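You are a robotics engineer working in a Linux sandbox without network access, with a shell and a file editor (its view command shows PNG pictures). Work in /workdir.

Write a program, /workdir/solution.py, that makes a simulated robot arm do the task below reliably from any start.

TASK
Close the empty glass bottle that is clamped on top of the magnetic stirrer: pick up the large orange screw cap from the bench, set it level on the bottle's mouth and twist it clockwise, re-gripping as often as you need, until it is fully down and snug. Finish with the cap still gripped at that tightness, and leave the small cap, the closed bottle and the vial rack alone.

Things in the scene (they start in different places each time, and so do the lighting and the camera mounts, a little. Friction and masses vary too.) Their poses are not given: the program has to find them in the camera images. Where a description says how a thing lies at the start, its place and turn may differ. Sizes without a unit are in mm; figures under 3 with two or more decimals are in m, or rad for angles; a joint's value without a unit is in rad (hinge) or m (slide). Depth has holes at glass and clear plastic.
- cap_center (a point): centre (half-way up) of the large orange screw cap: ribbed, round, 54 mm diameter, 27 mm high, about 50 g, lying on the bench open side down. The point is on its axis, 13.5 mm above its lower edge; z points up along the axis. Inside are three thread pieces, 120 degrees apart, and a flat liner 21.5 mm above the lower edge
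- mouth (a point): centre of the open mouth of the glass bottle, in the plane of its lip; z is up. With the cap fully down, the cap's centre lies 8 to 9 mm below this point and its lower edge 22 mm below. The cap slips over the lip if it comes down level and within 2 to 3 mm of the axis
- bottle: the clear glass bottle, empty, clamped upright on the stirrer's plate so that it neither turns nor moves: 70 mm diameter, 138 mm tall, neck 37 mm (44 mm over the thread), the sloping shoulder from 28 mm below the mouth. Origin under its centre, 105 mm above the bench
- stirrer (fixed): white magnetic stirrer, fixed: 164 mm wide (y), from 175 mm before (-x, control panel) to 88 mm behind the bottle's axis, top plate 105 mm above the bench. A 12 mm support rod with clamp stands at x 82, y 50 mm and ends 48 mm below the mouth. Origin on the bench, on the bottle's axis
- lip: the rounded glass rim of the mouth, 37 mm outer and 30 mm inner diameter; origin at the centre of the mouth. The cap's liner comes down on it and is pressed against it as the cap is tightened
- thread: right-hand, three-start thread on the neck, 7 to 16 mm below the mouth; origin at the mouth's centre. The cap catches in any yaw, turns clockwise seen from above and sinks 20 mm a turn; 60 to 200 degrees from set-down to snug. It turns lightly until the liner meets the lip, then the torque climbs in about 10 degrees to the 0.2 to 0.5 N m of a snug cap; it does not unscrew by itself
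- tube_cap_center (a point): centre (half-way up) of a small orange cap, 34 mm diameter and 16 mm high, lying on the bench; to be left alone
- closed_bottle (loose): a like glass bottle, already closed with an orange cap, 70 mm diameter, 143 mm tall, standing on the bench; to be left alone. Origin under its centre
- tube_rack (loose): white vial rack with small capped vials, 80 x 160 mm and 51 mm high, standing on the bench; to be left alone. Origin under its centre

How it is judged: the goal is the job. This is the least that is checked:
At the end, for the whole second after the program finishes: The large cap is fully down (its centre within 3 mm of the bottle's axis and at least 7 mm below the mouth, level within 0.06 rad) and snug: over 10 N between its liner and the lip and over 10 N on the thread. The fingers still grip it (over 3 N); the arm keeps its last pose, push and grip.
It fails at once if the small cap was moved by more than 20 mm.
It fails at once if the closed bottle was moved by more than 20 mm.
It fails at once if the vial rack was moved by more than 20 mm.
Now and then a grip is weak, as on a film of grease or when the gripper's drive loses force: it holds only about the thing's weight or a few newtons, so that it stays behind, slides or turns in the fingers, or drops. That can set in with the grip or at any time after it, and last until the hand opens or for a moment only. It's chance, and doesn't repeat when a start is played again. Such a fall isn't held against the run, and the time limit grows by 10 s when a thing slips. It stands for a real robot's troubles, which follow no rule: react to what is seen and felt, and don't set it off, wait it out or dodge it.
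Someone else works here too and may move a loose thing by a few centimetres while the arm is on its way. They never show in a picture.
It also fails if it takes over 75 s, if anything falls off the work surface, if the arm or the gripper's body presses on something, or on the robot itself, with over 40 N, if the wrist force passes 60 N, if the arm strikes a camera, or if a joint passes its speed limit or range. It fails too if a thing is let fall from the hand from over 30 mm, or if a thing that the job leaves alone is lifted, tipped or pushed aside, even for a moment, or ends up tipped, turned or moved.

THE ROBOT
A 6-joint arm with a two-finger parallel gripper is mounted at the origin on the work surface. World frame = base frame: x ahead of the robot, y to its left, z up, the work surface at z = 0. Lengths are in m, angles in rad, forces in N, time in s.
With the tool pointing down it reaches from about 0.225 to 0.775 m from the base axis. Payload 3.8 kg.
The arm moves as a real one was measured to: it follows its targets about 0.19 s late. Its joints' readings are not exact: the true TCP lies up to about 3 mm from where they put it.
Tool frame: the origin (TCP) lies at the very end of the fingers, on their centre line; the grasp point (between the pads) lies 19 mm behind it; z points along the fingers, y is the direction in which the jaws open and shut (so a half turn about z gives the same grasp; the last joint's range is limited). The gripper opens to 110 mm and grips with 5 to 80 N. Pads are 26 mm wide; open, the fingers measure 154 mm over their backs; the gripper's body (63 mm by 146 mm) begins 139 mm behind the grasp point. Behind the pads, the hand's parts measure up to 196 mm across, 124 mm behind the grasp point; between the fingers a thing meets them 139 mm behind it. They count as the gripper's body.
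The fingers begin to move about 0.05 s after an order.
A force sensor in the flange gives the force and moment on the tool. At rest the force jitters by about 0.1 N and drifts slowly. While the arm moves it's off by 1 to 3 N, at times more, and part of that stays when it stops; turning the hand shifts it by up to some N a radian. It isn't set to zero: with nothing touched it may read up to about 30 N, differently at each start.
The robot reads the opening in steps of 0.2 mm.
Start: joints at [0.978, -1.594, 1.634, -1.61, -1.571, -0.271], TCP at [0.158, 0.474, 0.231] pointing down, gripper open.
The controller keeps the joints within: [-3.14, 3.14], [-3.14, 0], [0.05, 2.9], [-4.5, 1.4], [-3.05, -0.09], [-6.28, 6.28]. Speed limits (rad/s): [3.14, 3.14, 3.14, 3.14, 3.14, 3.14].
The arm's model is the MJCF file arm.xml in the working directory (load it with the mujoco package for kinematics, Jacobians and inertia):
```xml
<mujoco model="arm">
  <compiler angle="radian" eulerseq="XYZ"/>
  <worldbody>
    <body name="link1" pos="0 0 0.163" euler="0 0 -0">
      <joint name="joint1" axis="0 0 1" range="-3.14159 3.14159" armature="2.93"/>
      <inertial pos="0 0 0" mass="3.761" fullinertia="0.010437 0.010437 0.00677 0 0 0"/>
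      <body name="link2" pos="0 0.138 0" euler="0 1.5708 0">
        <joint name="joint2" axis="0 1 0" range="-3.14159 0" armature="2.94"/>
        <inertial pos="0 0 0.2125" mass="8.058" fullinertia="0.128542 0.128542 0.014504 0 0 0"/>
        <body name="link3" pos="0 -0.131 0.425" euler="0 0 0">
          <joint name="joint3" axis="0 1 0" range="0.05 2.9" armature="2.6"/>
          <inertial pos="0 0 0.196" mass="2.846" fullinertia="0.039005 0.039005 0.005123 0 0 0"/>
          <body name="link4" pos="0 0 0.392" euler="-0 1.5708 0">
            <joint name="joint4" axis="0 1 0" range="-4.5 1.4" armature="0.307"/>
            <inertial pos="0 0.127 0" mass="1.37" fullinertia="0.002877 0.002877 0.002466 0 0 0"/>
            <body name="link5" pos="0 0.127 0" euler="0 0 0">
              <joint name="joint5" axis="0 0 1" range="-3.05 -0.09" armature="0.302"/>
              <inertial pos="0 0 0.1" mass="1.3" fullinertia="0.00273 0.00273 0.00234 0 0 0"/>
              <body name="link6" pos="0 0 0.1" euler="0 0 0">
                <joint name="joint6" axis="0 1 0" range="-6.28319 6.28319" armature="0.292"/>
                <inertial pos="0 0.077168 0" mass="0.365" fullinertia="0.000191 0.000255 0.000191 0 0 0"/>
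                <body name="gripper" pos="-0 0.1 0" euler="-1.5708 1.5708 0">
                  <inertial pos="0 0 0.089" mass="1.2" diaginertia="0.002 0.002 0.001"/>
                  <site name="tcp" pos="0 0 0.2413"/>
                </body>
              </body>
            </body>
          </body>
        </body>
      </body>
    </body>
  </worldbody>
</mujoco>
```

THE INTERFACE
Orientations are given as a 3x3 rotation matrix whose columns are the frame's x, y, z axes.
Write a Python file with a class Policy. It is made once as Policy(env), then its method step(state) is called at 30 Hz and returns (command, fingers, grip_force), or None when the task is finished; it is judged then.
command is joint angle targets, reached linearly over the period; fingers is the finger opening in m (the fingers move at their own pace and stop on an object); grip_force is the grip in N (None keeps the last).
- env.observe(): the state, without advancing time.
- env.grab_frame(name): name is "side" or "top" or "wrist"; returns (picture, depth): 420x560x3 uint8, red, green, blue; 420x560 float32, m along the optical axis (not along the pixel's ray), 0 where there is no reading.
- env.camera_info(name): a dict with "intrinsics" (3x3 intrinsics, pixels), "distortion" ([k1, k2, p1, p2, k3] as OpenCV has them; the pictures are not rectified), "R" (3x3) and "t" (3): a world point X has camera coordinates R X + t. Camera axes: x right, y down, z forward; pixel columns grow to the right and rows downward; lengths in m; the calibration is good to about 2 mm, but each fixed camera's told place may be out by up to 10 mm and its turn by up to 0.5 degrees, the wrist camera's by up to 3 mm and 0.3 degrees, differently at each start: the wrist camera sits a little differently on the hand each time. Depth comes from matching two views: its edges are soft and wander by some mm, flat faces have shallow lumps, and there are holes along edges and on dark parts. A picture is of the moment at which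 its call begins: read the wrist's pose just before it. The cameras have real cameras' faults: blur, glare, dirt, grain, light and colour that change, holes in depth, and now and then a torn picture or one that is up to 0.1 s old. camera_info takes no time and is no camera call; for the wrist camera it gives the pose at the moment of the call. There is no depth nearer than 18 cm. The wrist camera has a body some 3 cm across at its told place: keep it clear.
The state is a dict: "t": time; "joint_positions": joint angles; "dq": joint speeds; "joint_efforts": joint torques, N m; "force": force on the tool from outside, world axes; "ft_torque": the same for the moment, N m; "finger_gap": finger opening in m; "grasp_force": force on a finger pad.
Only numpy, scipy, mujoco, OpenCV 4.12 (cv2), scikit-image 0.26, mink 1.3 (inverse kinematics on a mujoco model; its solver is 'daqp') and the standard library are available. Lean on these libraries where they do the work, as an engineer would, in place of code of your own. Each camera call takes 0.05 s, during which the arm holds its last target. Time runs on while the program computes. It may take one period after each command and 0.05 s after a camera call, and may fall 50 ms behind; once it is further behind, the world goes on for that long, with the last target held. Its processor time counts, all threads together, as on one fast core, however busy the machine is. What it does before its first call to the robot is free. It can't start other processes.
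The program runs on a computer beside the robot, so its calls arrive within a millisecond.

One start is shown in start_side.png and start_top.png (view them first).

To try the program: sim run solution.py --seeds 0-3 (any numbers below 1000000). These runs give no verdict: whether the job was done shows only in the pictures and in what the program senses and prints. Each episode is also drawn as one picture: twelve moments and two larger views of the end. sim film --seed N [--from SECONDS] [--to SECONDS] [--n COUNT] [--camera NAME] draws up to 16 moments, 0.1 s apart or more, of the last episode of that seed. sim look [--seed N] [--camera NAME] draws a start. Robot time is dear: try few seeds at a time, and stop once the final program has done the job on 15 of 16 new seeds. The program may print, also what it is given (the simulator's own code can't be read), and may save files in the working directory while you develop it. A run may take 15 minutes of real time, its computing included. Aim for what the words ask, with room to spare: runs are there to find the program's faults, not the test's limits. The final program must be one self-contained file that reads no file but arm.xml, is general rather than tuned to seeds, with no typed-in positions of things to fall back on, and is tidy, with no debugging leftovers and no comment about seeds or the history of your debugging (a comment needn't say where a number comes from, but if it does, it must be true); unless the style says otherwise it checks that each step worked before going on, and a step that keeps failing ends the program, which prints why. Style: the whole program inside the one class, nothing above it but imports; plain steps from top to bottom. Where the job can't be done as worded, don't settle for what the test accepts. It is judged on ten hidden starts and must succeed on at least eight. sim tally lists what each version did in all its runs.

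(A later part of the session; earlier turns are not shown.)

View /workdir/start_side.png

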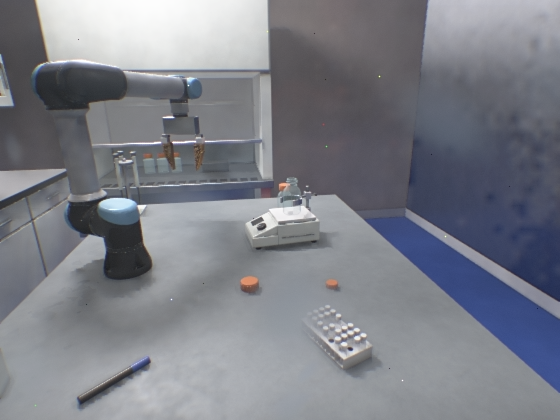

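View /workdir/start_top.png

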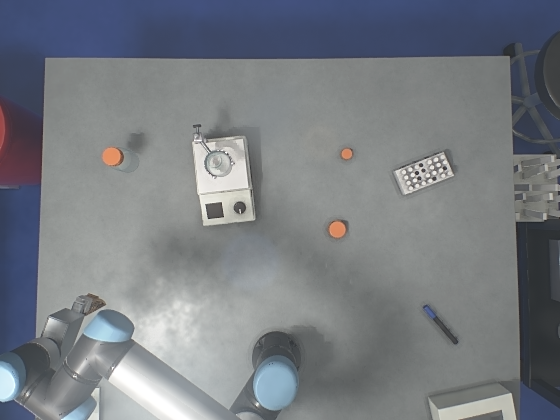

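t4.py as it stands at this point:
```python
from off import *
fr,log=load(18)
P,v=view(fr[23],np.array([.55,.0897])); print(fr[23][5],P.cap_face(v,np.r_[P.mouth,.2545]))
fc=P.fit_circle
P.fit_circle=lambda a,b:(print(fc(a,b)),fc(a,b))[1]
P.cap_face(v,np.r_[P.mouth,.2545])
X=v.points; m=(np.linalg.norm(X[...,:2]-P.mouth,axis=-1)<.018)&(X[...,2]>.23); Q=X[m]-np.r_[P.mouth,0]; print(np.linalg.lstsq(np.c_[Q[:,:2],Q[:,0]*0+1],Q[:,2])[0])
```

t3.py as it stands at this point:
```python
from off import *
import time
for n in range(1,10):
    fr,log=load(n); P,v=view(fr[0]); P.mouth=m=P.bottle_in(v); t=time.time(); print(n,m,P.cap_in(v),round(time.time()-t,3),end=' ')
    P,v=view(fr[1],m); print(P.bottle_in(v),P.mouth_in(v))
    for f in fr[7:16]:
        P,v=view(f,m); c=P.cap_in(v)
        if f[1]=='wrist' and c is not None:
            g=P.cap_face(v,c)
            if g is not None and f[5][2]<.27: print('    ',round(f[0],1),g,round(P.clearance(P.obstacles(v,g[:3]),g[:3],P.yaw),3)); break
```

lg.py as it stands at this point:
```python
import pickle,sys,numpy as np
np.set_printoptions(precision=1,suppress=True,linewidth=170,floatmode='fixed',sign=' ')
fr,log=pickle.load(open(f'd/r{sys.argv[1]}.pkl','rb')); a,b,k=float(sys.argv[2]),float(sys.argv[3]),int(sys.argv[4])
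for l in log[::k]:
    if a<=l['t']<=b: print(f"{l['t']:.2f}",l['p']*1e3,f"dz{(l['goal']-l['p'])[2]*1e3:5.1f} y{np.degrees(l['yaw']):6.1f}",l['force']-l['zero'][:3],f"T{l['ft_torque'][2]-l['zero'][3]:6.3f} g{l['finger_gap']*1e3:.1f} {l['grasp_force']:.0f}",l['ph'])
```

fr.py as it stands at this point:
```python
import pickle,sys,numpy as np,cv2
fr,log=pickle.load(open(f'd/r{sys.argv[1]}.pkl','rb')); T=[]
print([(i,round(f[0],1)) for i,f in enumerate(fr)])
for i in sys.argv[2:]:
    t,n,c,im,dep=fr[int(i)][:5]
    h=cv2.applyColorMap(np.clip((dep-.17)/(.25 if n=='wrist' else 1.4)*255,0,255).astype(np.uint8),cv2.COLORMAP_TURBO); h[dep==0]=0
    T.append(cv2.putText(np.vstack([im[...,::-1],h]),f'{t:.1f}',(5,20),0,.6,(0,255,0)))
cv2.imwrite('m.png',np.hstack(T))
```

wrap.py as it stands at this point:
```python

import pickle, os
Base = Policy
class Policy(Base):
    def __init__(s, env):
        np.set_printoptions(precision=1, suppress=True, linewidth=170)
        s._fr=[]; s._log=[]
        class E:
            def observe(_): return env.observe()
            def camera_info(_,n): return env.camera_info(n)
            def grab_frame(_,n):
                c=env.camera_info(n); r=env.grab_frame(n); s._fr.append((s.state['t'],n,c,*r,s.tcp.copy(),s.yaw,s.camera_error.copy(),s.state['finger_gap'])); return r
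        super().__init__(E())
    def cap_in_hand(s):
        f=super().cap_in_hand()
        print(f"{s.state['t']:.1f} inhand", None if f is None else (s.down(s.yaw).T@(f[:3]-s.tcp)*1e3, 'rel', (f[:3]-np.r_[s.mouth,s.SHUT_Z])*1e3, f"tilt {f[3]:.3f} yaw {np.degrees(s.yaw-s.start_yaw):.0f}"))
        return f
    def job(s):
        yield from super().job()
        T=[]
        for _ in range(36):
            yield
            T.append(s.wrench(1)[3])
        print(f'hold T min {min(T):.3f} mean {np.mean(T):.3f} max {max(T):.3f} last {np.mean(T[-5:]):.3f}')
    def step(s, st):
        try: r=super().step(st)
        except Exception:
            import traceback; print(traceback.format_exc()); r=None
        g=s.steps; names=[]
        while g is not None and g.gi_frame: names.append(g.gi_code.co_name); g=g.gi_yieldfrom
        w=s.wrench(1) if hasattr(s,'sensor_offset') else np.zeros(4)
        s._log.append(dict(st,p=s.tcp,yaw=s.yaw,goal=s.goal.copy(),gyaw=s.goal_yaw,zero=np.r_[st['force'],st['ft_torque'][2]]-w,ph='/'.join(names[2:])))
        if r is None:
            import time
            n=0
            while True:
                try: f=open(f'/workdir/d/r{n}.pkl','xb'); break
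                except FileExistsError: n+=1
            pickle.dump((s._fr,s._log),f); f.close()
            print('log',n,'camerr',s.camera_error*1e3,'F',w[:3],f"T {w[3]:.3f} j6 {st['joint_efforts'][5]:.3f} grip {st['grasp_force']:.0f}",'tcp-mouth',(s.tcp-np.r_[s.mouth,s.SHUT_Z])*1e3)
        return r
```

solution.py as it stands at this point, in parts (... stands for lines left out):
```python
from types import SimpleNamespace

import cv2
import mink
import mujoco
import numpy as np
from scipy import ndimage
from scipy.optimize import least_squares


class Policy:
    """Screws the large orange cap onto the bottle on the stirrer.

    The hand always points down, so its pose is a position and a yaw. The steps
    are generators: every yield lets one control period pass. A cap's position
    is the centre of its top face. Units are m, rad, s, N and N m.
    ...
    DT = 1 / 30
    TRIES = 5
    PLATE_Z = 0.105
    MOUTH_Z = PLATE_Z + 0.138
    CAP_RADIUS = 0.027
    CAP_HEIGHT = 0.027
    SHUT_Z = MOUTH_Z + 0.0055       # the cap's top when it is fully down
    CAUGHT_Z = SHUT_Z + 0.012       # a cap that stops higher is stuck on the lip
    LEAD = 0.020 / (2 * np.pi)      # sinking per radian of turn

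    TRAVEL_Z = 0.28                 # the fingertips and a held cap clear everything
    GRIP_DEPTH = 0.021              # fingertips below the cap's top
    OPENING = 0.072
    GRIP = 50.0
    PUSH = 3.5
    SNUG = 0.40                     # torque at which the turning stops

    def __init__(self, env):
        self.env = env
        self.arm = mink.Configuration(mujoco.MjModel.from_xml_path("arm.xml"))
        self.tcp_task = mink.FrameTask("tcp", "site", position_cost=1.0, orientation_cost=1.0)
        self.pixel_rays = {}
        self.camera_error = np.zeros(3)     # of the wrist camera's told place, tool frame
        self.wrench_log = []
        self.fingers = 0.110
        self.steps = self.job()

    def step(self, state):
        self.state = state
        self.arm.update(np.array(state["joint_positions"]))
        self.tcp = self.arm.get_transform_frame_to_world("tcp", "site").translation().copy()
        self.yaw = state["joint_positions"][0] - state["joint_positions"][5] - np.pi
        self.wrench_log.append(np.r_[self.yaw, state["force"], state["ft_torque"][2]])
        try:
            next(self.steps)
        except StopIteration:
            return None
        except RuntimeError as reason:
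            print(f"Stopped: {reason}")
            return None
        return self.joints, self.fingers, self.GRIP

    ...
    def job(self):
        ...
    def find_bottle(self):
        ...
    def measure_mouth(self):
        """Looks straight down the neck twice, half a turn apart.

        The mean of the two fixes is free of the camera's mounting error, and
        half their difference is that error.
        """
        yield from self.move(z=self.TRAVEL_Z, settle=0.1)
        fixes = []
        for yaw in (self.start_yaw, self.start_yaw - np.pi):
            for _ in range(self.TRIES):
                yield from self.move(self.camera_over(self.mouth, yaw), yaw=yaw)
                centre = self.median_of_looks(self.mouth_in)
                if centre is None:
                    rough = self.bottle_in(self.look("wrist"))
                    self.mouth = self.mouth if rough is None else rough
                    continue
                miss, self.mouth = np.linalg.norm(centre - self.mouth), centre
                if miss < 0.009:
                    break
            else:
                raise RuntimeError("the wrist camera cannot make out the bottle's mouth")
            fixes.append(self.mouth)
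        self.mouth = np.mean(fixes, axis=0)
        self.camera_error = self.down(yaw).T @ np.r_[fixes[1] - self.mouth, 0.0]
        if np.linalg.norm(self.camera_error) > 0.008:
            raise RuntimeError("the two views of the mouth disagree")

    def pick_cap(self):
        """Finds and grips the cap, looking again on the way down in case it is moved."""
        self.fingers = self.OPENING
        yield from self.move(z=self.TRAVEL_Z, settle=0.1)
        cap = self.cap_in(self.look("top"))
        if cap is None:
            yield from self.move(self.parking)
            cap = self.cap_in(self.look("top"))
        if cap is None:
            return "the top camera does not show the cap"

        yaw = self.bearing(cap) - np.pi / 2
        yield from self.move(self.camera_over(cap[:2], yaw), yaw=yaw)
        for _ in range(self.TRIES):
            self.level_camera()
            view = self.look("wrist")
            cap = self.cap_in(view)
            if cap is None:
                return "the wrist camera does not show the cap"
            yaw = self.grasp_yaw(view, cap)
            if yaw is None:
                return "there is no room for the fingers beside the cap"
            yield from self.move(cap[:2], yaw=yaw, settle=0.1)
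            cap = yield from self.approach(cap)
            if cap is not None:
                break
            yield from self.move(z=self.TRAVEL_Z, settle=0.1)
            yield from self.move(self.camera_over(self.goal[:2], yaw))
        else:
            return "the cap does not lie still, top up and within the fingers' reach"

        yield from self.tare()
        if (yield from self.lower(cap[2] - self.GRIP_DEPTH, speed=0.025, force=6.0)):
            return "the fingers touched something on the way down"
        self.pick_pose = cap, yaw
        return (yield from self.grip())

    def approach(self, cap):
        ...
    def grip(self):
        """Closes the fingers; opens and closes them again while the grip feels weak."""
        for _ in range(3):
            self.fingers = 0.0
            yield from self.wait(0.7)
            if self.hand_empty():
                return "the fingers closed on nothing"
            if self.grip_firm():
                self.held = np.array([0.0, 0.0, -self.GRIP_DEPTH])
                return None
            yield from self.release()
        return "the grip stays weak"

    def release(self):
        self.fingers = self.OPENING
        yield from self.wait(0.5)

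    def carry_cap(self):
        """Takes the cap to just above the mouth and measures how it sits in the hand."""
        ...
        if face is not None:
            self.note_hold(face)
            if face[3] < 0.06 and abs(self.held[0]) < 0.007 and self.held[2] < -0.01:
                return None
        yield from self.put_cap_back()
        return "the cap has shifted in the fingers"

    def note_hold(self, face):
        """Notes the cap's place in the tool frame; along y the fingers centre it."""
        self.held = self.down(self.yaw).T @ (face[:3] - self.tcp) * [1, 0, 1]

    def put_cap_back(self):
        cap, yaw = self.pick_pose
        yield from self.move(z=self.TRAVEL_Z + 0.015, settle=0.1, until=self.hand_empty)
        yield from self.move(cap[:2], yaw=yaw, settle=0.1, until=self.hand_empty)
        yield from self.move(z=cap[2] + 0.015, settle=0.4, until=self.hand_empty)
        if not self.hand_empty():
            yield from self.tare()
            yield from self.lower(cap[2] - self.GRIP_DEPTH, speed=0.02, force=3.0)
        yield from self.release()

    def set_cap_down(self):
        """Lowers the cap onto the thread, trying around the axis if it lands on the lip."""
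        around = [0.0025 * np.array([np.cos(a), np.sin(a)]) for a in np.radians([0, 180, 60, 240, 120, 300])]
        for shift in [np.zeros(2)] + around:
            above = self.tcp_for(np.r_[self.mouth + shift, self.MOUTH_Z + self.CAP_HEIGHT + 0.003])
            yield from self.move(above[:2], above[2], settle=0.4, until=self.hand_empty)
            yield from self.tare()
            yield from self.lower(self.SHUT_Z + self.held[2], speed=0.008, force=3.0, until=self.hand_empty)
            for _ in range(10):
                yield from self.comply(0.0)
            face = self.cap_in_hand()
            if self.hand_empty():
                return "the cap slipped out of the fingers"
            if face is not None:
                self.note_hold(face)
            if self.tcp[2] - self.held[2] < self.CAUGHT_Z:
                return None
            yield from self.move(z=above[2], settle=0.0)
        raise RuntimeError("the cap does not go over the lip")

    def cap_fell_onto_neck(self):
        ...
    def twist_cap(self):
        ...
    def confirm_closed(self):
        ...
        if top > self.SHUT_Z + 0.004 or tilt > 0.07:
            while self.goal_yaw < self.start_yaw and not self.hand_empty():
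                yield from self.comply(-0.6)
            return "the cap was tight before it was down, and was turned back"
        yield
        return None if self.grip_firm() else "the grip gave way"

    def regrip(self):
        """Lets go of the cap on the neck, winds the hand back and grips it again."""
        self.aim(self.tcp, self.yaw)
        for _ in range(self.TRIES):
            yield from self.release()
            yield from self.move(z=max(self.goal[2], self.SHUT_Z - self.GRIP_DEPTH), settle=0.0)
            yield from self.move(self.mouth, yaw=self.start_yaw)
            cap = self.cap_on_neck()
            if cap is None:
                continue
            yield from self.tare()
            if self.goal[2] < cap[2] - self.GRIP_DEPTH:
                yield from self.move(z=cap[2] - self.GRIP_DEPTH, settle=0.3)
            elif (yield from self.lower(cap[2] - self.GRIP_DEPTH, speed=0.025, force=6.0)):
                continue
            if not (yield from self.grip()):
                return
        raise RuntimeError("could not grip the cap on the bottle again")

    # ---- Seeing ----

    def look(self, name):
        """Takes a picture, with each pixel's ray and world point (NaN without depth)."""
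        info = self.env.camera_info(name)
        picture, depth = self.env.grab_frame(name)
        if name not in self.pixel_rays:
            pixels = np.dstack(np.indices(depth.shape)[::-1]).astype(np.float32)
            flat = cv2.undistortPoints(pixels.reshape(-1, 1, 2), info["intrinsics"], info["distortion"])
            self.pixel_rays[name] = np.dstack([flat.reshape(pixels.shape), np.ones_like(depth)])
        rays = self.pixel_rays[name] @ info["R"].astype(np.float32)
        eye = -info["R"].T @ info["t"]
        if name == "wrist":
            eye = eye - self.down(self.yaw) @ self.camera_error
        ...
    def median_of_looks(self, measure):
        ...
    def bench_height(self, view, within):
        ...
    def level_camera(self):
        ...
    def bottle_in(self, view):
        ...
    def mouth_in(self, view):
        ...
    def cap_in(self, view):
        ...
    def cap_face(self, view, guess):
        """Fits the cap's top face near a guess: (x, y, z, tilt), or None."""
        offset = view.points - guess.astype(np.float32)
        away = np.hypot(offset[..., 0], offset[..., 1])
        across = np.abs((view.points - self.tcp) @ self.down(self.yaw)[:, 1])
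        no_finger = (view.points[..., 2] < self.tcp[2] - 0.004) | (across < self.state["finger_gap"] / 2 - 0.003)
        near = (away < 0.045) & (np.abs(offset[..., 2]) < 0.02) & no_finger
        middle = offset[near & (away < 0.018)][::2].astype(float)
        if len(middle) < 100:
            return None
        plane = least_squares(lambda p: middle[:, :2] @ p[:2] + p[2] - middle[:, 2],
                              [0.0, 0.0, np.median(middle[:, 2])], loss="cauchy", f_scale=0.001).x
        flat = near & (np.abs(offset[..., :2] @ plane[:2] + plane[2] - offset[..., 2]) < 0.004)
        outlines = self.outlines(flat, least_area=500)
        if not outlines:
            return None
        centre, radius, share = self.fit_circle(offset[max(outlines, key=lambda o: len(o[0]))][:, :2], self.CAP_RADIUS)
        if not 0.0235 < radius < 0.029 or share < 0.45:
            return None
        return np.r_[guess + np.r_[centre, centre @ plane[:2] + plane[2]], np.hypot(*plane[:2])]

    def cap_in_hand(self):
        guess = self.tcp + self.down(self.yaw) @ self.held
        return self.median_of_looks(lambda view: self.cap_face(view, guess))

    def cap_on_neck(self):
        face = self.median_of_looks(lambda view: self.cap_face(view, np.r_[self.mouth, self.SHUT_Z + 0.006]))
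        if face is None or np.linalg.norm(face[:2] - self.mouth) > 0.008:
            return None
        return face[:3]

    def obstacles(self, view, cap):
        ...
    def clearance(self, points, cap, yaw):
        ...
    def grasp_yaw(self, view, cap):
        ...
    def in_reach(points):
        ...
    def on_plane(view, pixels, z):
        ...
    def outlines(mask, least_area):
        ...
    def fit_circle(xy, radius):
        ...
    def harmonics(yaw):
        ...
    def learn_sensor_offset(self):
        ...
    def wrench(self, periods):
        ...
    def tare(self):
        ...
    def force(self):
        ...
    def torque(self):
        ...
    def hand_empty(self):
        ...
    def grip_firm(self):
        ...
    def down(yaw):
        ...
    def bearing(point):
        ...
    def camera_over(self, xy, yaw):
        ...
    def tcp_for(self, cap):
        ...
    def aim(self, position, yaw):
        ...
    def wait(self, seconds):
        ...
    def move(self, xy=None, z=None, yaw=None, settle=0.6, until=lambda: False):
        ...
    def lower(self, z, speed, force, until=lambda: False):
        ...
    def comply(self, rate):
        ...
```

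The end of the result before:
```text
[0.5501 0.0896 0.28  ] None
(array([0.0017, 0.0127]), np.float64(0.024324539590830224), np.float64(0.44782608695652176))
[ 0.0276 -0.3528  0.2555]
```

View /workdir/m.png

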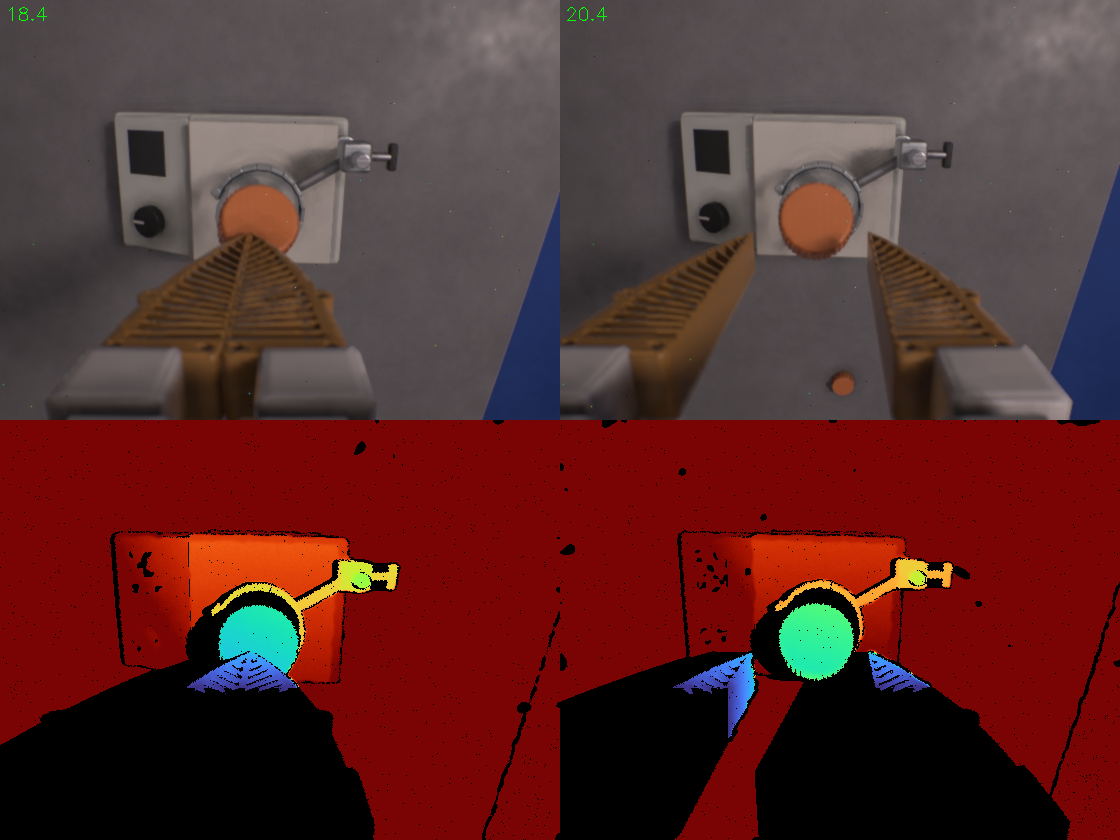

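```bash
cd /workdir; python - <<'E'
s=open('solution.py').read()
def rep(a,b):
    global s
    assert s.count(a)==1,a
    s=s.replace(a,b)
def between(a,b,new):
    global s
    i=s.index(a); j=s.index(b,i); s=s[:i]+new+s[j:]
rep("from scipy.optimize import least_squares\n","from scipy.optimize import least_squares\nfrom scipy.spatial.transform import Rotation\n")
rep("        self.fingers = 0.110\n","        self.fingers, self.grip_force = self.WIDE, self.GRIP\n")
rep("    OPENING = 0.072\n","    OPENING = 0.072\n    WIDE = 0.110\n")
rep("self.fingers, self.GRIP\n","self.fingers, self.grip_force\n")
rep('"the wrist camera does not show the cap"','"the wrist camera does not show the cap lying top up"')
rep('''            self.fingers = 0.0
            yield from self.wait(0.7)
''','''            yield from self.close_fingers(self.GRIP)
''')
between("    def release(self):","    def note_hold(",'''    def close_fingers(self, force):
        self.fingers, self.grip_force = 0.0, force
        yield from self.wait(0.7)

    def release(self, opening=OPENING):
        self.fingers, self.grip_force = opening, self.GRIP
        yield from self.wait(0.5)

    def carry_cap(self):
        """Takes the cap to just above the mouth and measures how it sits in the hand."""
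        yield from self.move(z=self.TRAVEL_Z, settle=0.0, until=lambda: not self.grip_firm())
        if not self.grip_firm():
            yield from self.put_cap_back()
            return "the grip gave way during the lift"
        yield from self.move(self.mouth, yaw=self.start_yaw, settle=0.1, until=self.hand_empty)
        yield from self.move(z=self.MOUTH_Z + 0.02, until=self.hand_empty)
        face = self.cap_in_hand()
        yield
        if self.hand_empty():
            return "the cap slipped out of the fingers"
        if face is not None:
            self.note_hold(face)
            if face[3] < 0.06 and abs(self.held[0]) < 0.007 and self.held[2] < -0.008:
                return None
        cap, yaw = self.pick_pose
        yield from self.move(z=self.TRAVEL_Z + 0.015, settle=0.1, until=self.hand_empty)
        yield from self.move(cap[:2], yaw=yaw, settle=0.1, until=self.hand_empty)
        yield from self.put_cap_back()
        return "the cap has shifted in the fingers"

''')
between("    def put_cap_back(self):","    def set_cap_down(",'''    def put_cap_back(self):
        """From above the place where the cap was picked up, lowers it there and lets go."""
        cap, _ = self.pick_pose
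        yield from self.move(z=cap[2] + 0.005, settle=0.4, until=self.hand_empty)
        yield from self.tare()
        yield from self.lower(cap[2] - self.GRIP_DEPTH, speed=0.02, force=3.0, until=self.hand_empty)
        yield from self.release()

''')
rep('''        yield from self.release()
        yield from self.move(self.mouth, self.TRAVEL_Z)
''','''        yield from self.move(z=self.TRAVEL_Z, settle=0.1)
        yield from self.release(self.WIDE)
        yield from self.move(self.mouth)
''')
between("    def regrip(self):","    # ---- Seeing",'''    def regrip(self):
        """Lets go of the cap on the neck, winds the hand back and grips it again."""
        self.aim(self.tcp, self.yaw)
        for _ in range(self.TRIES):
            yield from self.release(self.WIDE)
            yield from self.move(self.mouth, max(self.goal[2], self.SHUT_Z - self.GRIP_DEPTH), self.start_yaw)
            cap = self.cap_on_neck()
            if cap is None:
                continue
            askew = cap[3] > 0.12
            if askew:
                # Jaws that close along its offset push it level and onto the axis.
                turn = (self.bearing(cap[:2] - self.mouth) + np.pi / 2 - self.start_yaw) % -np.pi
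                yield from self.move(yaw=self.start_yaw + turn)
            yield from self.tare()
            grip_z = cap[2] - self.GRIP_DEPTH
            if self.goal[2] < grip_z:
                yield from self.move(z=grip_z, settle=0.3)
            elif (yield from self.lower(grip_z, speed=0.025, force=6.0)):
                continue
            if askew:
                yield from self.close_fingers(self.GRIP / 4)
                yield from self.wait(0.5)
            elif not (yield from self.grip()):
                return
        raise RuntimeError("could not grip the cap on the bottle again")

''')
rep('''        if face is None or np.linalg.norm(face[:2] - self.mouth) > 0.008:
            return None
        return face[:3]
''','''        return face if face is not None and np.linalg.norm(face[:2] - self.mouth) < 0.02 else None
''')
between("        centre, radius, share = self.fit_circle(offset[max","    def cap_in_hand(",'''        levelling = Rotation.align_vectors([0, 0, 1], [-plane[0], -plane[1], 1])[0]
        edge = levelling.apply(offset[max(outlines, key=lambda outline: len(outline[0]))] - [0, 0, plane[2]])
        centre, radius, share = self.fit_circle(edge[:, :2], self.CAP_RADIUS)
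        if not 0.0235 < radius < 0.029 or share < 0.45:
            return None
        return np.r_[guess + [0, 0, plane[2]] + levelling.inv().apply([*centre, 0]), levelling.magnitude()]

''')
open('solution.py','w').write(s)
w=open('wrap.py').read()
w=w.replace("s.state['finger_gap'])); return r","s.state['finger_gap'])); s._fr[:]=s._fr[:12]+s._fr[12:][-20:]; return r")
open('wrap.py','w').write(w)
E
python t4.py; python t3.py | grep '^    '
cat > inj2.py <<'E'

Base2 = Policy
class Policy(Base2):
    t0=None
    def carry_cap(s):
        if s.t0 is None: s.t0=s.state['t']
        return (yield from super().carry_cap())
    def set_cap_down(s):
        s.mouth=s.mouth+[0.0032,-0.0032]
        return (yield from super().set_cap_down())
    def step(s, st):
        r=super().step(st)
        if r is None: return r
        if s.t0 is not None and 0.4<st['t']-s.t0<1.4: return r[0],r[1],8.0
        return r
E
cat solution.py wrap.py inj2.py > dev_inj.py; sim run dev_inj.py --seeds 23
(cat solution.py wrap.py; echo "DROP=2.0"; cat inj.py) > dev_inj.py; sim run dev_inj.py --seeds 22
```

```text
[0.5501 0.0896 0.28  ] [0.5516 0.1033 0.2488 0.5558]
(array([0.0015, 0.016 ]), np.float64(0.02544781247121934), np.float64(0.9608695652173913))
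[ 0.0276 -0.3528  0.2555]
     11.0 [ 0.614  -0.3155  0.0256  0.0135] 0.039
     10.3 [ 0.6062 -0.1032  0.0252  0.0061] 0.108
     12.0 [ 0.5939 -0.3272  0.025   0.0133] 0.055
     10.4 [ 0.6506 -0.1108  0.0269  0.0163] 0.21
     11.1 [ 0.5337 -0.3327  0.0231  0.0041] 0.029
     10.7 [ 0.5811 -0.2378  0.0271  0.0094] 0.115
     10.7 [ 0.6616 -0.2042  0.0229  0.0057] 0.241
     11.2 [ 0.4026 -0.3307  0.026   0.0051] 0.05
seed 23: ran (57.34 s, 0.06 s of it while the program computed)
  peaks (forces smoothed over 0.04 s; joint_speed as a share of its limit): {'wrist_N': 6.34, 'joint_speed': 0.82}; upsets: ['cap was moved 27 mm at 11.2 s']
  printed:
    Fetching the cap again: the grip gave way during the lift
    37.5 inhand (array([ -0.3,  -1. , -21.1]), 'rel', array([ 0.8,  0.5, 35.5]), 'tilt 0.004 yaw 0')
    40.2 inhand (array([ -0.2,  -1.1, -21.1]), 'rel', array([ 1.1,  0.3, 15. ]), 'tilt 0.006 yaw 0')
    42.2 inhand (array([ -0.2,  -1.2, -21.1]), 'rel', array([ 3.6,  0.3, 21.3]), 'tilt 0.003 yaw -0')
    45.0 inhand (array([ -0.2,  -1.2, -21.1]), 'rel', array([-1.2,  0.3, 15. ]), 'tilt 0.005 yaw 0')
    47.8 inhand (array([ -0.2,  -1.1, -21.1]), 'rel', array([ 2.3,  2.4, 15.2]), 'tilt 0.003 yaw 0')
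    50.6 inhand (array([ -0.2,  -1.2, -21.1]), 'rel', array([-0.4, -1.1, 14.7]), 'tilt 0.013 yaw 0')
    53.6 inhand (array([ -0.1,  -1.1, -21.1]), 'rel', array([-0.3,  2.7, 12.9]), 'tilt 0.004 yaw 0')
    55.7 inhand (array([ -0.1,  -1.1, -21.1]), 'rel', array([ 2.3, -1.9, 21.2]), 'tilt 0.003 yaw 0')
    Stopped: the cap does not go over the lip
    log 19 camerr [ 0.4 -0.1 -1. ] F [-0.  -0.4  0. ] T -0.006 j6 -0.000 grip 50 tcp-mouth [ 1.2 -2.2  0.4]
seed 23 drawn, picture: /workdir/pics/film_24_23.png
1 run
seed 22: ran (55.52 s)
  peaks (forces smoothed over 0.04 s; joint_speed as a share of its limit): {'wrist_N': 31.92, 'joint_speed': 0.82}
  printed:
    inject drop 17.6 [547.8  83.4 280. ]
    18.4 inhand None
    Gripping again: the grip is weak
    Stopped: could not grip the cap on the bottle again
    log 20 camerr [0.1 0.3 2.2] F [ 8.1 22.7  2.9] T 0.001 j6 -0.026 grip 13 tcp-mouth [  0.8   3.3 -20. ]
seed 22 drawn, picture: /workdir/pics/film_25_22.png
1 run
```

```bash
cd /workdir; python lg.py 19 38.5 56 7; echo; python lg.py 20 19 36 9; python fr.py 20 -16 -10 -4 -1
```

View /workdir/m.png

```text
38.63 [ 579.3  148.2  251.8] dz -1.1 y -76.2 [-0.1 -0.1  0.2] T 0.004 g51.2 50 set_cap_down/set_cap_down/lower
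38.87 [ 579.3  148.3  250.4] dz -1.7 y -76.2 [ 0.1  0.1 -0.2] T-0.000 g51.2 50 set_cap_down/set_cap_down/lower
39.10 [ 579.3  148.3  248.5] dz -1.7 y -76.2 [ 0.5 -0.2  0.4] T-0.001 g51.2 50 set_cap_down/set_cap_down/lower
39.33 [ 579.2  148.3  246.7] dz -1.7 y -76.2 [-0.4  0.9 -0.2] T 0.004 g51.2 50 set_cap_down/set_cap_down/lower
39.57 [ 579.2  148.3  244.8] dz -1.7 y -76.2 [-0.2  0.5  0.2] T 0.004 g51.2 50 set_cap_down/set_cap_down/lower
39.80 [ 579.2  148.4  242.9] dz -1.6 y -76.2 [-0.8  0.2  0.1] T 0.000 g51.2 50 set_cap_down/set_cap_down/lower
40.03 [ 579.4  148.3  242.1] dz  0.2 y -76.2 [-0.4 -0.3  4.1] T-0.001 g51.2 50 set_cap_down/set_cap_down/comply
40.42 [ 579.3  148.4  242.4] dz  2.3 y -76.2 [ 0.1  0.4  2.0] T-0.008 g51.2 50 set_cap_down/set_cap_down/move
40.65 [ 579.2  148.3  247.2] dz  4.8 y -76.2 [-0.1  0.6 -0.3] T 0.002 g51.2 50 set_cap_down/set_cap_down/move
40.88 [ 581.3  148.3  251.4] dz  0.5 y -76.2 [ 0.5  0.2 -0.3] T 0.010 g51.2 50 set_cap_down/set_cap_down/move/wait
41.12 [ 581.7  148.3  251.8] dz  0.1 y -76.2 [ 0.2  0.2 -0.3] T-0.004 g51.2 50 set_cap_down/set_cap_down/tare/wait
41.35 [ 581.8  148.3  251.8] dz -0.7 y -76.2 [ 0.1 -0.2  0.3] T-0.000 g51.2 50 set_cap_down/set_cap_down/lower
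41.58 [ 581.7  148.3  250.9] dz -1.6 y -76.2 [-0.1  0.1  0.3] T 0.000 g51.2 50 set_cap_down/set_cap_down/lower
41.82 [ 581.8  148.4  249.1] dz -1.7 y -76.2 [-0.4  0.0  0.7] T 0.000 g51.2 50 set_cap_down/set_cap_down/lower
42.05 [ 581.8  148.3  248.5] dz  0.1 y -76.2 [-0.5  0.0  3.6] T 0.014 g51.2 50 set_cap_down/set_cap_down/comply
42.43 [ 581.8  148.3  248.7] dz  2.7 y -76.2 [ 0.0  0.0  1.9] T 0.009 g51.2 50 set_cap_down/set_cap_down/move
42.67 [ 580.6  148.3  251.0] dz  0.9 y -76.2 [ 0.2  0.1 -0.3] T 0.003 g51.2 50 set_cap_down/set_cap_down/move/wait
42.90 [ 577.3  148.3  251.8] dz  0.1 y -76.2 [-0.1  0.3 -0.0] T 0.001 g51.2 50 set_cap_down/set_cap_down/move/wait
43.13 [ 576.8  148.3  251.8] dz  0.0 y -76.2 [ 0.5  0.0 -0.1] T 0.002 g51.2 50 set_cap_down/set_cap_down/tare/wait
43.37 [ 576.7  148.3  251.7] dz -1.1 y -76.2 [ 0.3 -0.1 -0.1] T 0.004 g51.2 50 set_cap_down/set_cap_down/lower
43.60 [ 576.8  148.3  250.3] dz -1.6 y -76.2 [ 0.0  0.3  0.4] T 0.004 g51.2 50 set_cap_down/set_cap_down/lower
43.83 [ 576.8  148.3  248.5] dz -1.7 y -76.2 [-0.1 -0.1  0.1] T-0.005 g51.2 50 set_cap_down/set_cap_down/lower
44.07 [ 576.8  148.3  246.6] dz -1.7 y -76.2 [-0.3 -0.2  0.6] T-0.005 g51.2 50 set_cap_down/set_cap_down/lower
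44.30 [ 576.8  148.3  244.8] dz -1.7 y -76.2 [-0.4 -0.5  0.4] T-0.013 g51.2 50 set_cap_down/set_cap_down/lower
44.53 [ 576.8  148.3  242.9] dz -1.7 y -76.2 [ 0.2  0.0  0.8] T-0.008 g51.2 50 set_cap_down/set_cap_down/lower
44.77 [ 576.9  148.3  242.1] dz  0.2 y -76.2 [ 0.2 -0.1  4.1] T-0.005 g51.2 50 set_cap_down/set_cap_down/comply
45.15 [ 576.9  148.3  242.5] dz  2.2 y -76.2 [ 0.2 -0.1  2.1] T-0.014 g51.2 50 set_cap_down/set_cap_down/move
45.38 [ 576.8  148.3  247.2] dz  4.7 y -76.2 [-0.0 -0.2  0.5] T 0.005 g51.2 50 set_cap_down/set_cap_down/move
45.62 [ 579.6  149.9  251.3] dz  0.6 y -76.2 [-0.2  0.0 -0.2] T-0.005 g51.2 50 set_cap_down/set_cap_down/move/wait
45.85 [ 580.4  150.4  251.7] dz  0.1 y -76.2 [-0.1 -0.2 -0.5] T-0.008 g51.2 50 set_cap_down/set_cap_down/tare/wait
46.08 [ 580.5  150.5  251.8] dz -0.4 y -76.2 [-0.0  0.0  0.2] T 0.001 g51.2 50 set_cap_down/set_cap_down/lower
46.32 [ 580.5  150.5  251.0] dz -1.5 y -76.2 [ 0.0  0.0  0.2] T 0.006 g51.2 50 set_cap_down/set_cap_down/lower
46.55 [ 580.5  150.5  249.3] dz -1.6 y -76.2 [ 0.3  0.2  0.7] T 0.014 g51.2 50 set_cap_down/set_cap_down/lower
46.78 [ 580.5  150.4  247.4] dz -1.7 y -76.2 [ 0.1  0.1  0.6] T 0.002 g51.2 50 set_cap_down/set_cap_down/lower
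47.02 [ 580.5  150.5  245.6] dz -1.7 y -76.2 [-0.1  0.3  0.9] T-0.000 g51.2 50 set_cap_down/set_cap_down/lower
47.25 [ 580.5  150.5  243.7] dz -1.7 y -76.2 [ 0.4  0.2  1.0] T 0.001 g51.2 50 set_cap_down/set_cap_down/lower
47.48 [ 580.6  150.5  242.3] dz  0.3 y -76.2 [-1.5 -0.1  8.1] T 0.014 g51.2 50 set_cap_down/set_cap_down/comply
47.72 [ 580.5  150.5  242.6] dz -0.0 y -76.2 [-0.1  0.3  3.0] T 0.004 g51.2 50 set_cap_down/set_cap_down/comply
48.10 [ 580.4  150.5  244.7] dz  7.2 y -76.2 [ 0.5  0.4 -0.0] T 0.011 g51.2 50 set_cap_down/set_cap_down/move
48.33 [ 579.2  148.2  250.9] dz  1.0 y -76.2 [ 0.2 -0.1  0.4] T 0.001 g51.2 50 set_cap_down/set_cap_down/move/wait
48.57 [ 578.2  146.4  251.8] dz  0.1 y -76.2 [ 0.7  0.4  0.5] T 0.001 g51.2 50 set_cap_down/set_cap_down/move/wait
48.80 [ 578.0  146.2  251.9] dz  0.0 y -76.2 [ 0.5  0.6  0.3] T 0.007 g51.2 50 set_cap_down/set_cap_down/tare/wait
49.03 [ 578.0  146.2  251.5] dz -1.4 y -76.2 [ 0.2  0.1  0.1] T 0.002 g51.2 50 set_cap_down/set_cap_down/lower
49.27 [ 578.0  146.2  249.9] dz -1.7 y -76.2 [-0.1  0.1  0.7] T-0.001 g51.2 50 set_cap_down/set_cap_down/lower
49.50 [ 578.0  146.2  248.1] dz -1.7 y -76.2 [-0.8  0.6  2.5] T-0.002 g51.2 50 set_cap_down/set_cap_down/lower
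49.73 [ 577.8  146.8  246.2] dz -1.8 y -76.2 [-1.5  4.1  1.8] T-0.006 g51.2 50 set_cap_down/set_cap_down/lower
49.97 [ 577.8  146.9  244.3] dz -1.7 y -76.2 [-2.3  4.8  1.5] T 0.001 g51.2 50 set_cap_down/set_cap_down/lower
50.20 [ 577.8  146.9  242.4] dz -1.7 y -76.2 [-2.7  4.3  1.9] T 0.009 g51.2 50 set_cap_down/set_cap_down/lower
50.43 [ 577.8  146.9  241.9] dz  0.2 y -76.2 [-2.6  4.0  3.5] T 0.010 g51.2 50 set_cap_down/set_cap_down/comply
50.82 [ 577.8  147.0  242.2] dz  4.8 y -76.2 [-1.8  3.8  2.1] T-0.014 g51.2 50 set_cap_down/set_cap_down/move
51.05 [ 577.8  146.9  248.2] dz  3.7 y -76.2 [-0.5 -0.7  1.0] T-0.002 g51.2 50 set_cap_down/set_cap_down/move
51.28 [ 578.0  149.7  251.4] dz  0.4 y -76.2 [-0.0 -0.4 -0.4] T-0.008 g51.2 50 set_cap_down/set_cap_down/move/wait
51.52 [ 578.0  150.4  251.8] dz  0.1 y -76.2 [-0.4 -0.5  0.0] T-0.001 g51.2 50 set_cap_down/set_cap_down/tare/wait
51.75 [ 578.0  150.5  251.8] dz -0.7 y -76.2 [ 0.0  0.0  0.2] T-0.000 g51.2 50 set_cap_down/set_cap_down/lower
51.98 [ 578.0  150.5  250.8] dz -1.6 y -76.2 [ 0.0  0.0  0.0] T 0.006 g51.2 50 set_cap_down/set_cap_down/lower
52.22 [ 578.0  150.5  249.0] dz -1.6 y -76.2 [ 0.2  0.1  0.6] T-0.002 g51.2 50 set_cap_down/set_cap_down/lower
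52.45 [ 578.0  150.5  247.1] dz -1.7 y -76.2 [ 0.3  0.3  0.7] T 0.003 g51.2 50 set_cap_down/set_cap_down/lower
52.68 [ 578.0  150.5  245.3] dz -1.6 y -76.2 [-0.1  0.1  0.4] T 0.004 g51.2 50 set_cap_down/set_cap_down/lower
52.92 [ 578.0  150.5  243.4] dz -1.6 y -76.2 [ 0.4  0.3  0.7] T 0.013 g51.2 50 set_cap_down/set_cap_down/lower
53.15 [ 578.0  150.6  241.6] dz -1.7 y -76.2 [ 0.0  2.1  1.3] T 0.010 g51.2 50 set_cap_down/set_cap_down/lower
53.38 [ 578.0  150.7  240.0] dz  0.3 y -76.2 [-1.5  1.7  5.5] T 0.011 g51.2 50 set_cap_down/set_cap_down/comply
53.62 [ 577.9  150.8  240.3] dz  0.0 y -76.2 [-1.1  2.3  1.7] T 0.005 g51.2 50 set_cap_down/set_cap_down/comply
54.00 [ 577.8  150.6  242.9] dz  9.0 y -76.2 [-0.1 -0.3 -0.4] T 0.009 g51.2 50 set_cap_down/set_cap_down/move
54.23 [ 579.4  148.3  250.7] dz  1.2 y -76.2 [ 0.1  0.1 -0.1] T 0.019 g51.2 50 set_cap_down/set_cap_down/move/wait
54.47 [ 580.4  146.4  251.8] dz  0.2 y -76.2 [ 0.3  0.5  0.3] T 0.019 g51.2 50 set_cap_down/set_cap_down/move/wait
54.70 [ 580.5  146.2  251.9] dz  0.1 y -76.2 [-0.1  0.2  0.2] T 0.015 g51.2 50 set_cap_down/set_cap_down/tare/wait
54.93 [ 580.5  146.2  251.5] dz -1.4 y -76.2 [ 0.2  0.0  0.4] T-0.000 g51.2 50 set_cap_down/set_cap_down/lower
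55.17 [ 580.5  146.2  249.9] dz -1.7 y -76.2 [ 0.1  0.1  0.1] T-0.007 g51.2 50 set_cap_down/set_cap_down/lower
55.40 [ 580.6  146.2  248.3] dz  0.1 y -76.2 [-0.7 -0.7  6.2] T 0.017 g51.2 50 set_cap_down/set_cap_down/comply
55.63 [ 580.6  146.3  248.6] dz -0.0 y -76.2 [-0.0 -0.1  2.7] T-0.003 g51.2 50 set_cap_down/set_cap_down/comply

19.15 [ 550.1   89.6  279.4] dz  0.6 y -81.2 [ 0.1  0.1 -0.4] T-0.000 g45.9 0 cap_fell_onto_neck/release/wait
19.45 [ 550.0   89.6  280.0] dz  0.0 y -81.2 [-0.4  0.5 -0.5] T-0.000 g109.6 0 cap_fell_onto_neck/move
19.75 [ 550.0   89.6  280.0] dz  0.0 y -81.2 [-0.2  0.7 -0.5] T-0.001 g110.0 0 cap_fell_onto_neck/move/wait
20.05 [ 550.0   89.6  280.0] dz -0.0 y -81.2 [-0.3  0.4 -1.0] T 0.005 g110.0 0 cap_fell_onto_neck/move/wait
20.50 [ 550.0   89.6  280.0] dz  0.0 y -81.2 [-0.3  0.5 -0.7] T 0.004 g110.0 0 regrip/release/wait
20.80 [ 550.0   89.6  280.0] dz -0.0 y -81.2 [-0.5  0.6 -0.6] T 0.004 g110.0 0 regrip/move/wait
21.10 [ 550.0   89.6  280.0] dz -0.0 y -81.2 [-0.3  0.6 -0.5] T 0.013 g110.0 0 regrip/move/wait
21.55 [ 550.0   89.6  280.0] dz  0.0 y -81.2 [-0.2  0.5 -0.9] T 0.006 g110.0 0 regrip/move
21.85 [ 550.0   89.6  280.0] dz -0.0 y -85.2 [-0.2 -0.4 -0.5] T 0.014 g110.0 0 regrip/move
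22.15 [ 550.0   89.6  280.0] dz -0.0 y-105.1 [-0.0  0.3 -0.2] T 0.009 g110.0 0 regrip/move
22.45 [ 550.0   89.6  280.0] dz -0.0 y-137.0 [-0.6  0.2 -1.0] T 0.005 g110.0 0 regrip/move
22.75 [ 550.0   89.6  280.0] dz  0.0 y-168.7 [-0.1 -0.4 -0.4] T-0.006 g110.0 0 regrip/move
23.05 [ 550.0   89.5  280.0] dz  0.0 y-188.3 [-0.1 -0.1 -0.6] T-0.004 g110.0 0 regrip/move/wait
23.35 [ 550.0   89.6  280.0] dz -0.0 y-192.2 [-0.4 -0.2 -0.4] T 0.001 g110.0 0 regrip/move/wait
23.65 [ 550.0   89.6  280.0] dz -0.0 y-192.4 [-0.6 -0.2 -0.5] T-0.004 g110.0 0 regrip/tare/wait
23.95 [ 550.1   89.6  279.7] dz -3.8 y-192.4 [ 0.3 -0.5  0.2] T 0.007 g110.0 0 regrip/lower
24.25 [ 550.0   89.6  273.7] dz -5.3 y-192.4 [-0.2 -0.5  0.6] T 0.017 g110.0 0 regrip/lower
24.55 [ 550.0   89.6  266.2] dz -5.4 y-192.4 [ 0.1  0.1  0.7] T 0.008 g110.0 0 regrip/lower
24.85 [ 550.0   89.6  258.8] dz -5.4 y-192.4 [-0.0 -0.2  0.4] T 0.002 g110.0 0 regrip/lower
25.15 [ 550.0   89.6  251.2] dz -5.4 y-192.4 [-0.1 -0.2  0.6] T 0.012 g110.0 0 regrip/lower
25.45 [ 550.1   89.6  243.8] dz -5.4 y-192.4 [ 0.3  0.3  0.4] T 0.001 g110.0 0 regrip/lower
25.75 [ 550.0   89.6  236.2] dz -5.4 y-192.4 [ 0.5 -0.2  0.2] T 0.012 g110.0 0 regrip/lower
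26.05 [ 550.0   89.6  230.0] dz -0.9 y-192.4 [ 0.2  0.1  0.1] T 0.009 g110.0 0 regrip/lower
26.35 [ 550.0   89.6  229.1] dz -0.0 y-192.4 [ 0.5  0.0  0.5] T 0.008 g100.9 0 regrip/close_fingers/wait
26.65 [ 550.8   93.0  229.8] dz -0.7 y-192.3 [  7.4  23.3   5.0] T 0.021 g56.5 13 regrip/close_fingers/wait
26.95 [ 550.9   93.0  229.8] dz -0.7 y-192.3 [  7.4  23.2   4.9] T 0.025 g56.5 13 regrip/wait
27.25 [ 550.9   93.0  229.8] dz -0.7 y-192.3 [  7.4  23.4   4.8] T 0.020 g56.5 13 regrip/wait
27.55 [ 550.5   92.3  229.7] dz -0.6 y-192.3 [ 0.7  1.5  2.0] T 0.008 g62.3 1 regrip/release/wait
27.85 [ 550.0   89.6  229.1] dz -0.0 y-192.4 [ 0.4  0.2  0.3] T 0.002 g109.7 0 regrip/release/wait
28.15 [ 550.0   89.6  229.0] dz  0.0 y-191.7 [ 0.2 -0.2  0.4] T-0.006 g110.0 0 regrip/move
28.45 [ 550.0   89.6  229.1] dz -0.0 y-179.3 [-0.5 -0.3 -0.4] T 0.007 g110.0 0 regrip/move
28.75 [ 550.1   89.6  229.1] dz -0.0 y-151.5 [ 0.3 -0.5  0.1] T 0.005 g110.0 0 regrip/move
29.05 [ 550.1   89.6  229.0] dz  0.0 y-118.1 [-0.3  0.3 -0.2] T 0.019 g110.0 0 regrip/move
29.35 [ 550.0   89.6  229.1] dz -0.0 y -91.9 [ 0.0 -0.1  0.2] T 0.010 g110.0 0 regrip/move
29.65 [ 550.0   89.6  229.0] dz  0.0 y -82.1 [ 0.3  0.3  0.2] T 0.009 g110.0 0 regrip/move/wait
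29.95 [ 550.0   89.6  229.1] dz  0.0 y -81.2 [ 0.1  0.4  0.4] T 0.012 g110.0 0 regrip/move/wait
30.40 [ 550.0   89.6  229.1] dz  0.0 y -81.8 [ 0.4  0.2  0.1] T 0.010 g110.0 0 regrip/move
30.70 [ 550.0   89.6  229.0] dz  0.0 y -93.7 [ 0.4  0.2 -0.0] T 0.014 g110.0 0 regrip/move
31.00 [ 550.0   89.6  229.1] dz -0.0 y-120.6 [-0.4 -0.4  0.3] T 0.012 g110.0 0 regrip/move
31.30 [ 550.0   89.6  229.1] dz -0.0 y-153.9 [ 0.3 -0.5  0.4] T-0.002 g110.0 0 regrip/move
31.60 [ 550.0   89.6  229.1] dz  0.0 y-181.9 [ 0.7 -0.2  0.7] T 0.003 g110.0 0 regrip/move
31.90 [ 550.0   89.6  229.1] dz  0.0 y-194.9 [ 0.2 -0.3  0.3] T-0.000 g110.0 0 regrip/move/wait
32.20 [ 550.0   89.6  229.0] dz  0.0 y-196.5 [ 0.1 -0.3 -0.0] T 0.004 g110.0 0 regrip/move/wait
32.50 [ 550.0   89.6  229.1] dz -0.0 y-196.5 [-0.1 -0.3  0.1] T 0.014 g110.0 0 regrip/tare/wait
32.80 [ 550.0   89.6  228.4] dz -0.3 y-196.5 [-0.1  0.0  0.1] T-0.007 g110.0 0 regrip/lower
33.10 [ 550.0   89.6  228.0] dz  0.0 y-196.5 [ 0.0  0.3  0.2] T-0.004 g100.9 0 regrip/close_fingers/wait
33.40 [ 550.8   92.8  228.6] dz -0.6 y-196.4 [  7.1  22.3   3.9] T 0.028 g56.4 13 regrip/close_fingers/wait
33.70 [ 550.8   92.8  228.7] dz -0.6 y-196.4 [  6.6  22.5   4.0] T 0.037 g56.4 13 regrip/wait
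34.00 [ 550.8   92.9  228.6] dz -0.6 y-196.4 [  7.1  22.8   3.7] T 0.032 g56.4 12 regrip/wait
34.30 [ 550.5   92.0  228.5] dz -0.4 y-196.4 [ 1.1  1.8  0.9] T-0.005 g62.5 1 regrip/release/wait
34.60 [ 550.0   89.6  228.0] dz  0.0 y-196.5 [ 0.5  0.0  0.2] T 0.008 g109.7 0 regrip/release/wait
34.90 [ 550.0   89.6  228.0] dz  0.0 y-195.9 [ 0.4  0.1  0.1] T-0.009 g110.0 0 regrip/move
35.20 [ 550.0   89.6  228.0] dz  0.0 y-184.1 [-0.0  0.2 -0.3] T-0.016 g110.0 0 regrip/move
35.50 [ 550.0   89.6  228.0] dz  0.0 y-157.2 [ 0.5  0.2  0.1] T-0.003 g110.0 0 regrip/move
35.80 [ 550.0   89.6  228.0] dz  0.0 y-123.9 [ 0.3  0.7 -0.7] T 0.005 g110.0 0 regrip/move
[(0, 0.0), (1, 3.2), (2, 3.2), (3, 3.2), (4, 6.4), (5, 6.4), (6, 6.4), (7, 6.7), (8, 9.4), (9, 9.4), (10, 11.6), (11, 11.6), (12, 18.4), (13, 18.4), (14, 20.1), (15, 20.1), (16, 20.1), (17, 21.4), (18, 21.4), (19, 21.4), (20, 30.1), (21, 30.1), (22, 30.1), (23, 36.9), (24, 36.9), (25, 36.9), (26, 43.6), (27, 43.6), (28, 43.6), (29, 50.2), (30, 50.2), (31, 50.2)]
```

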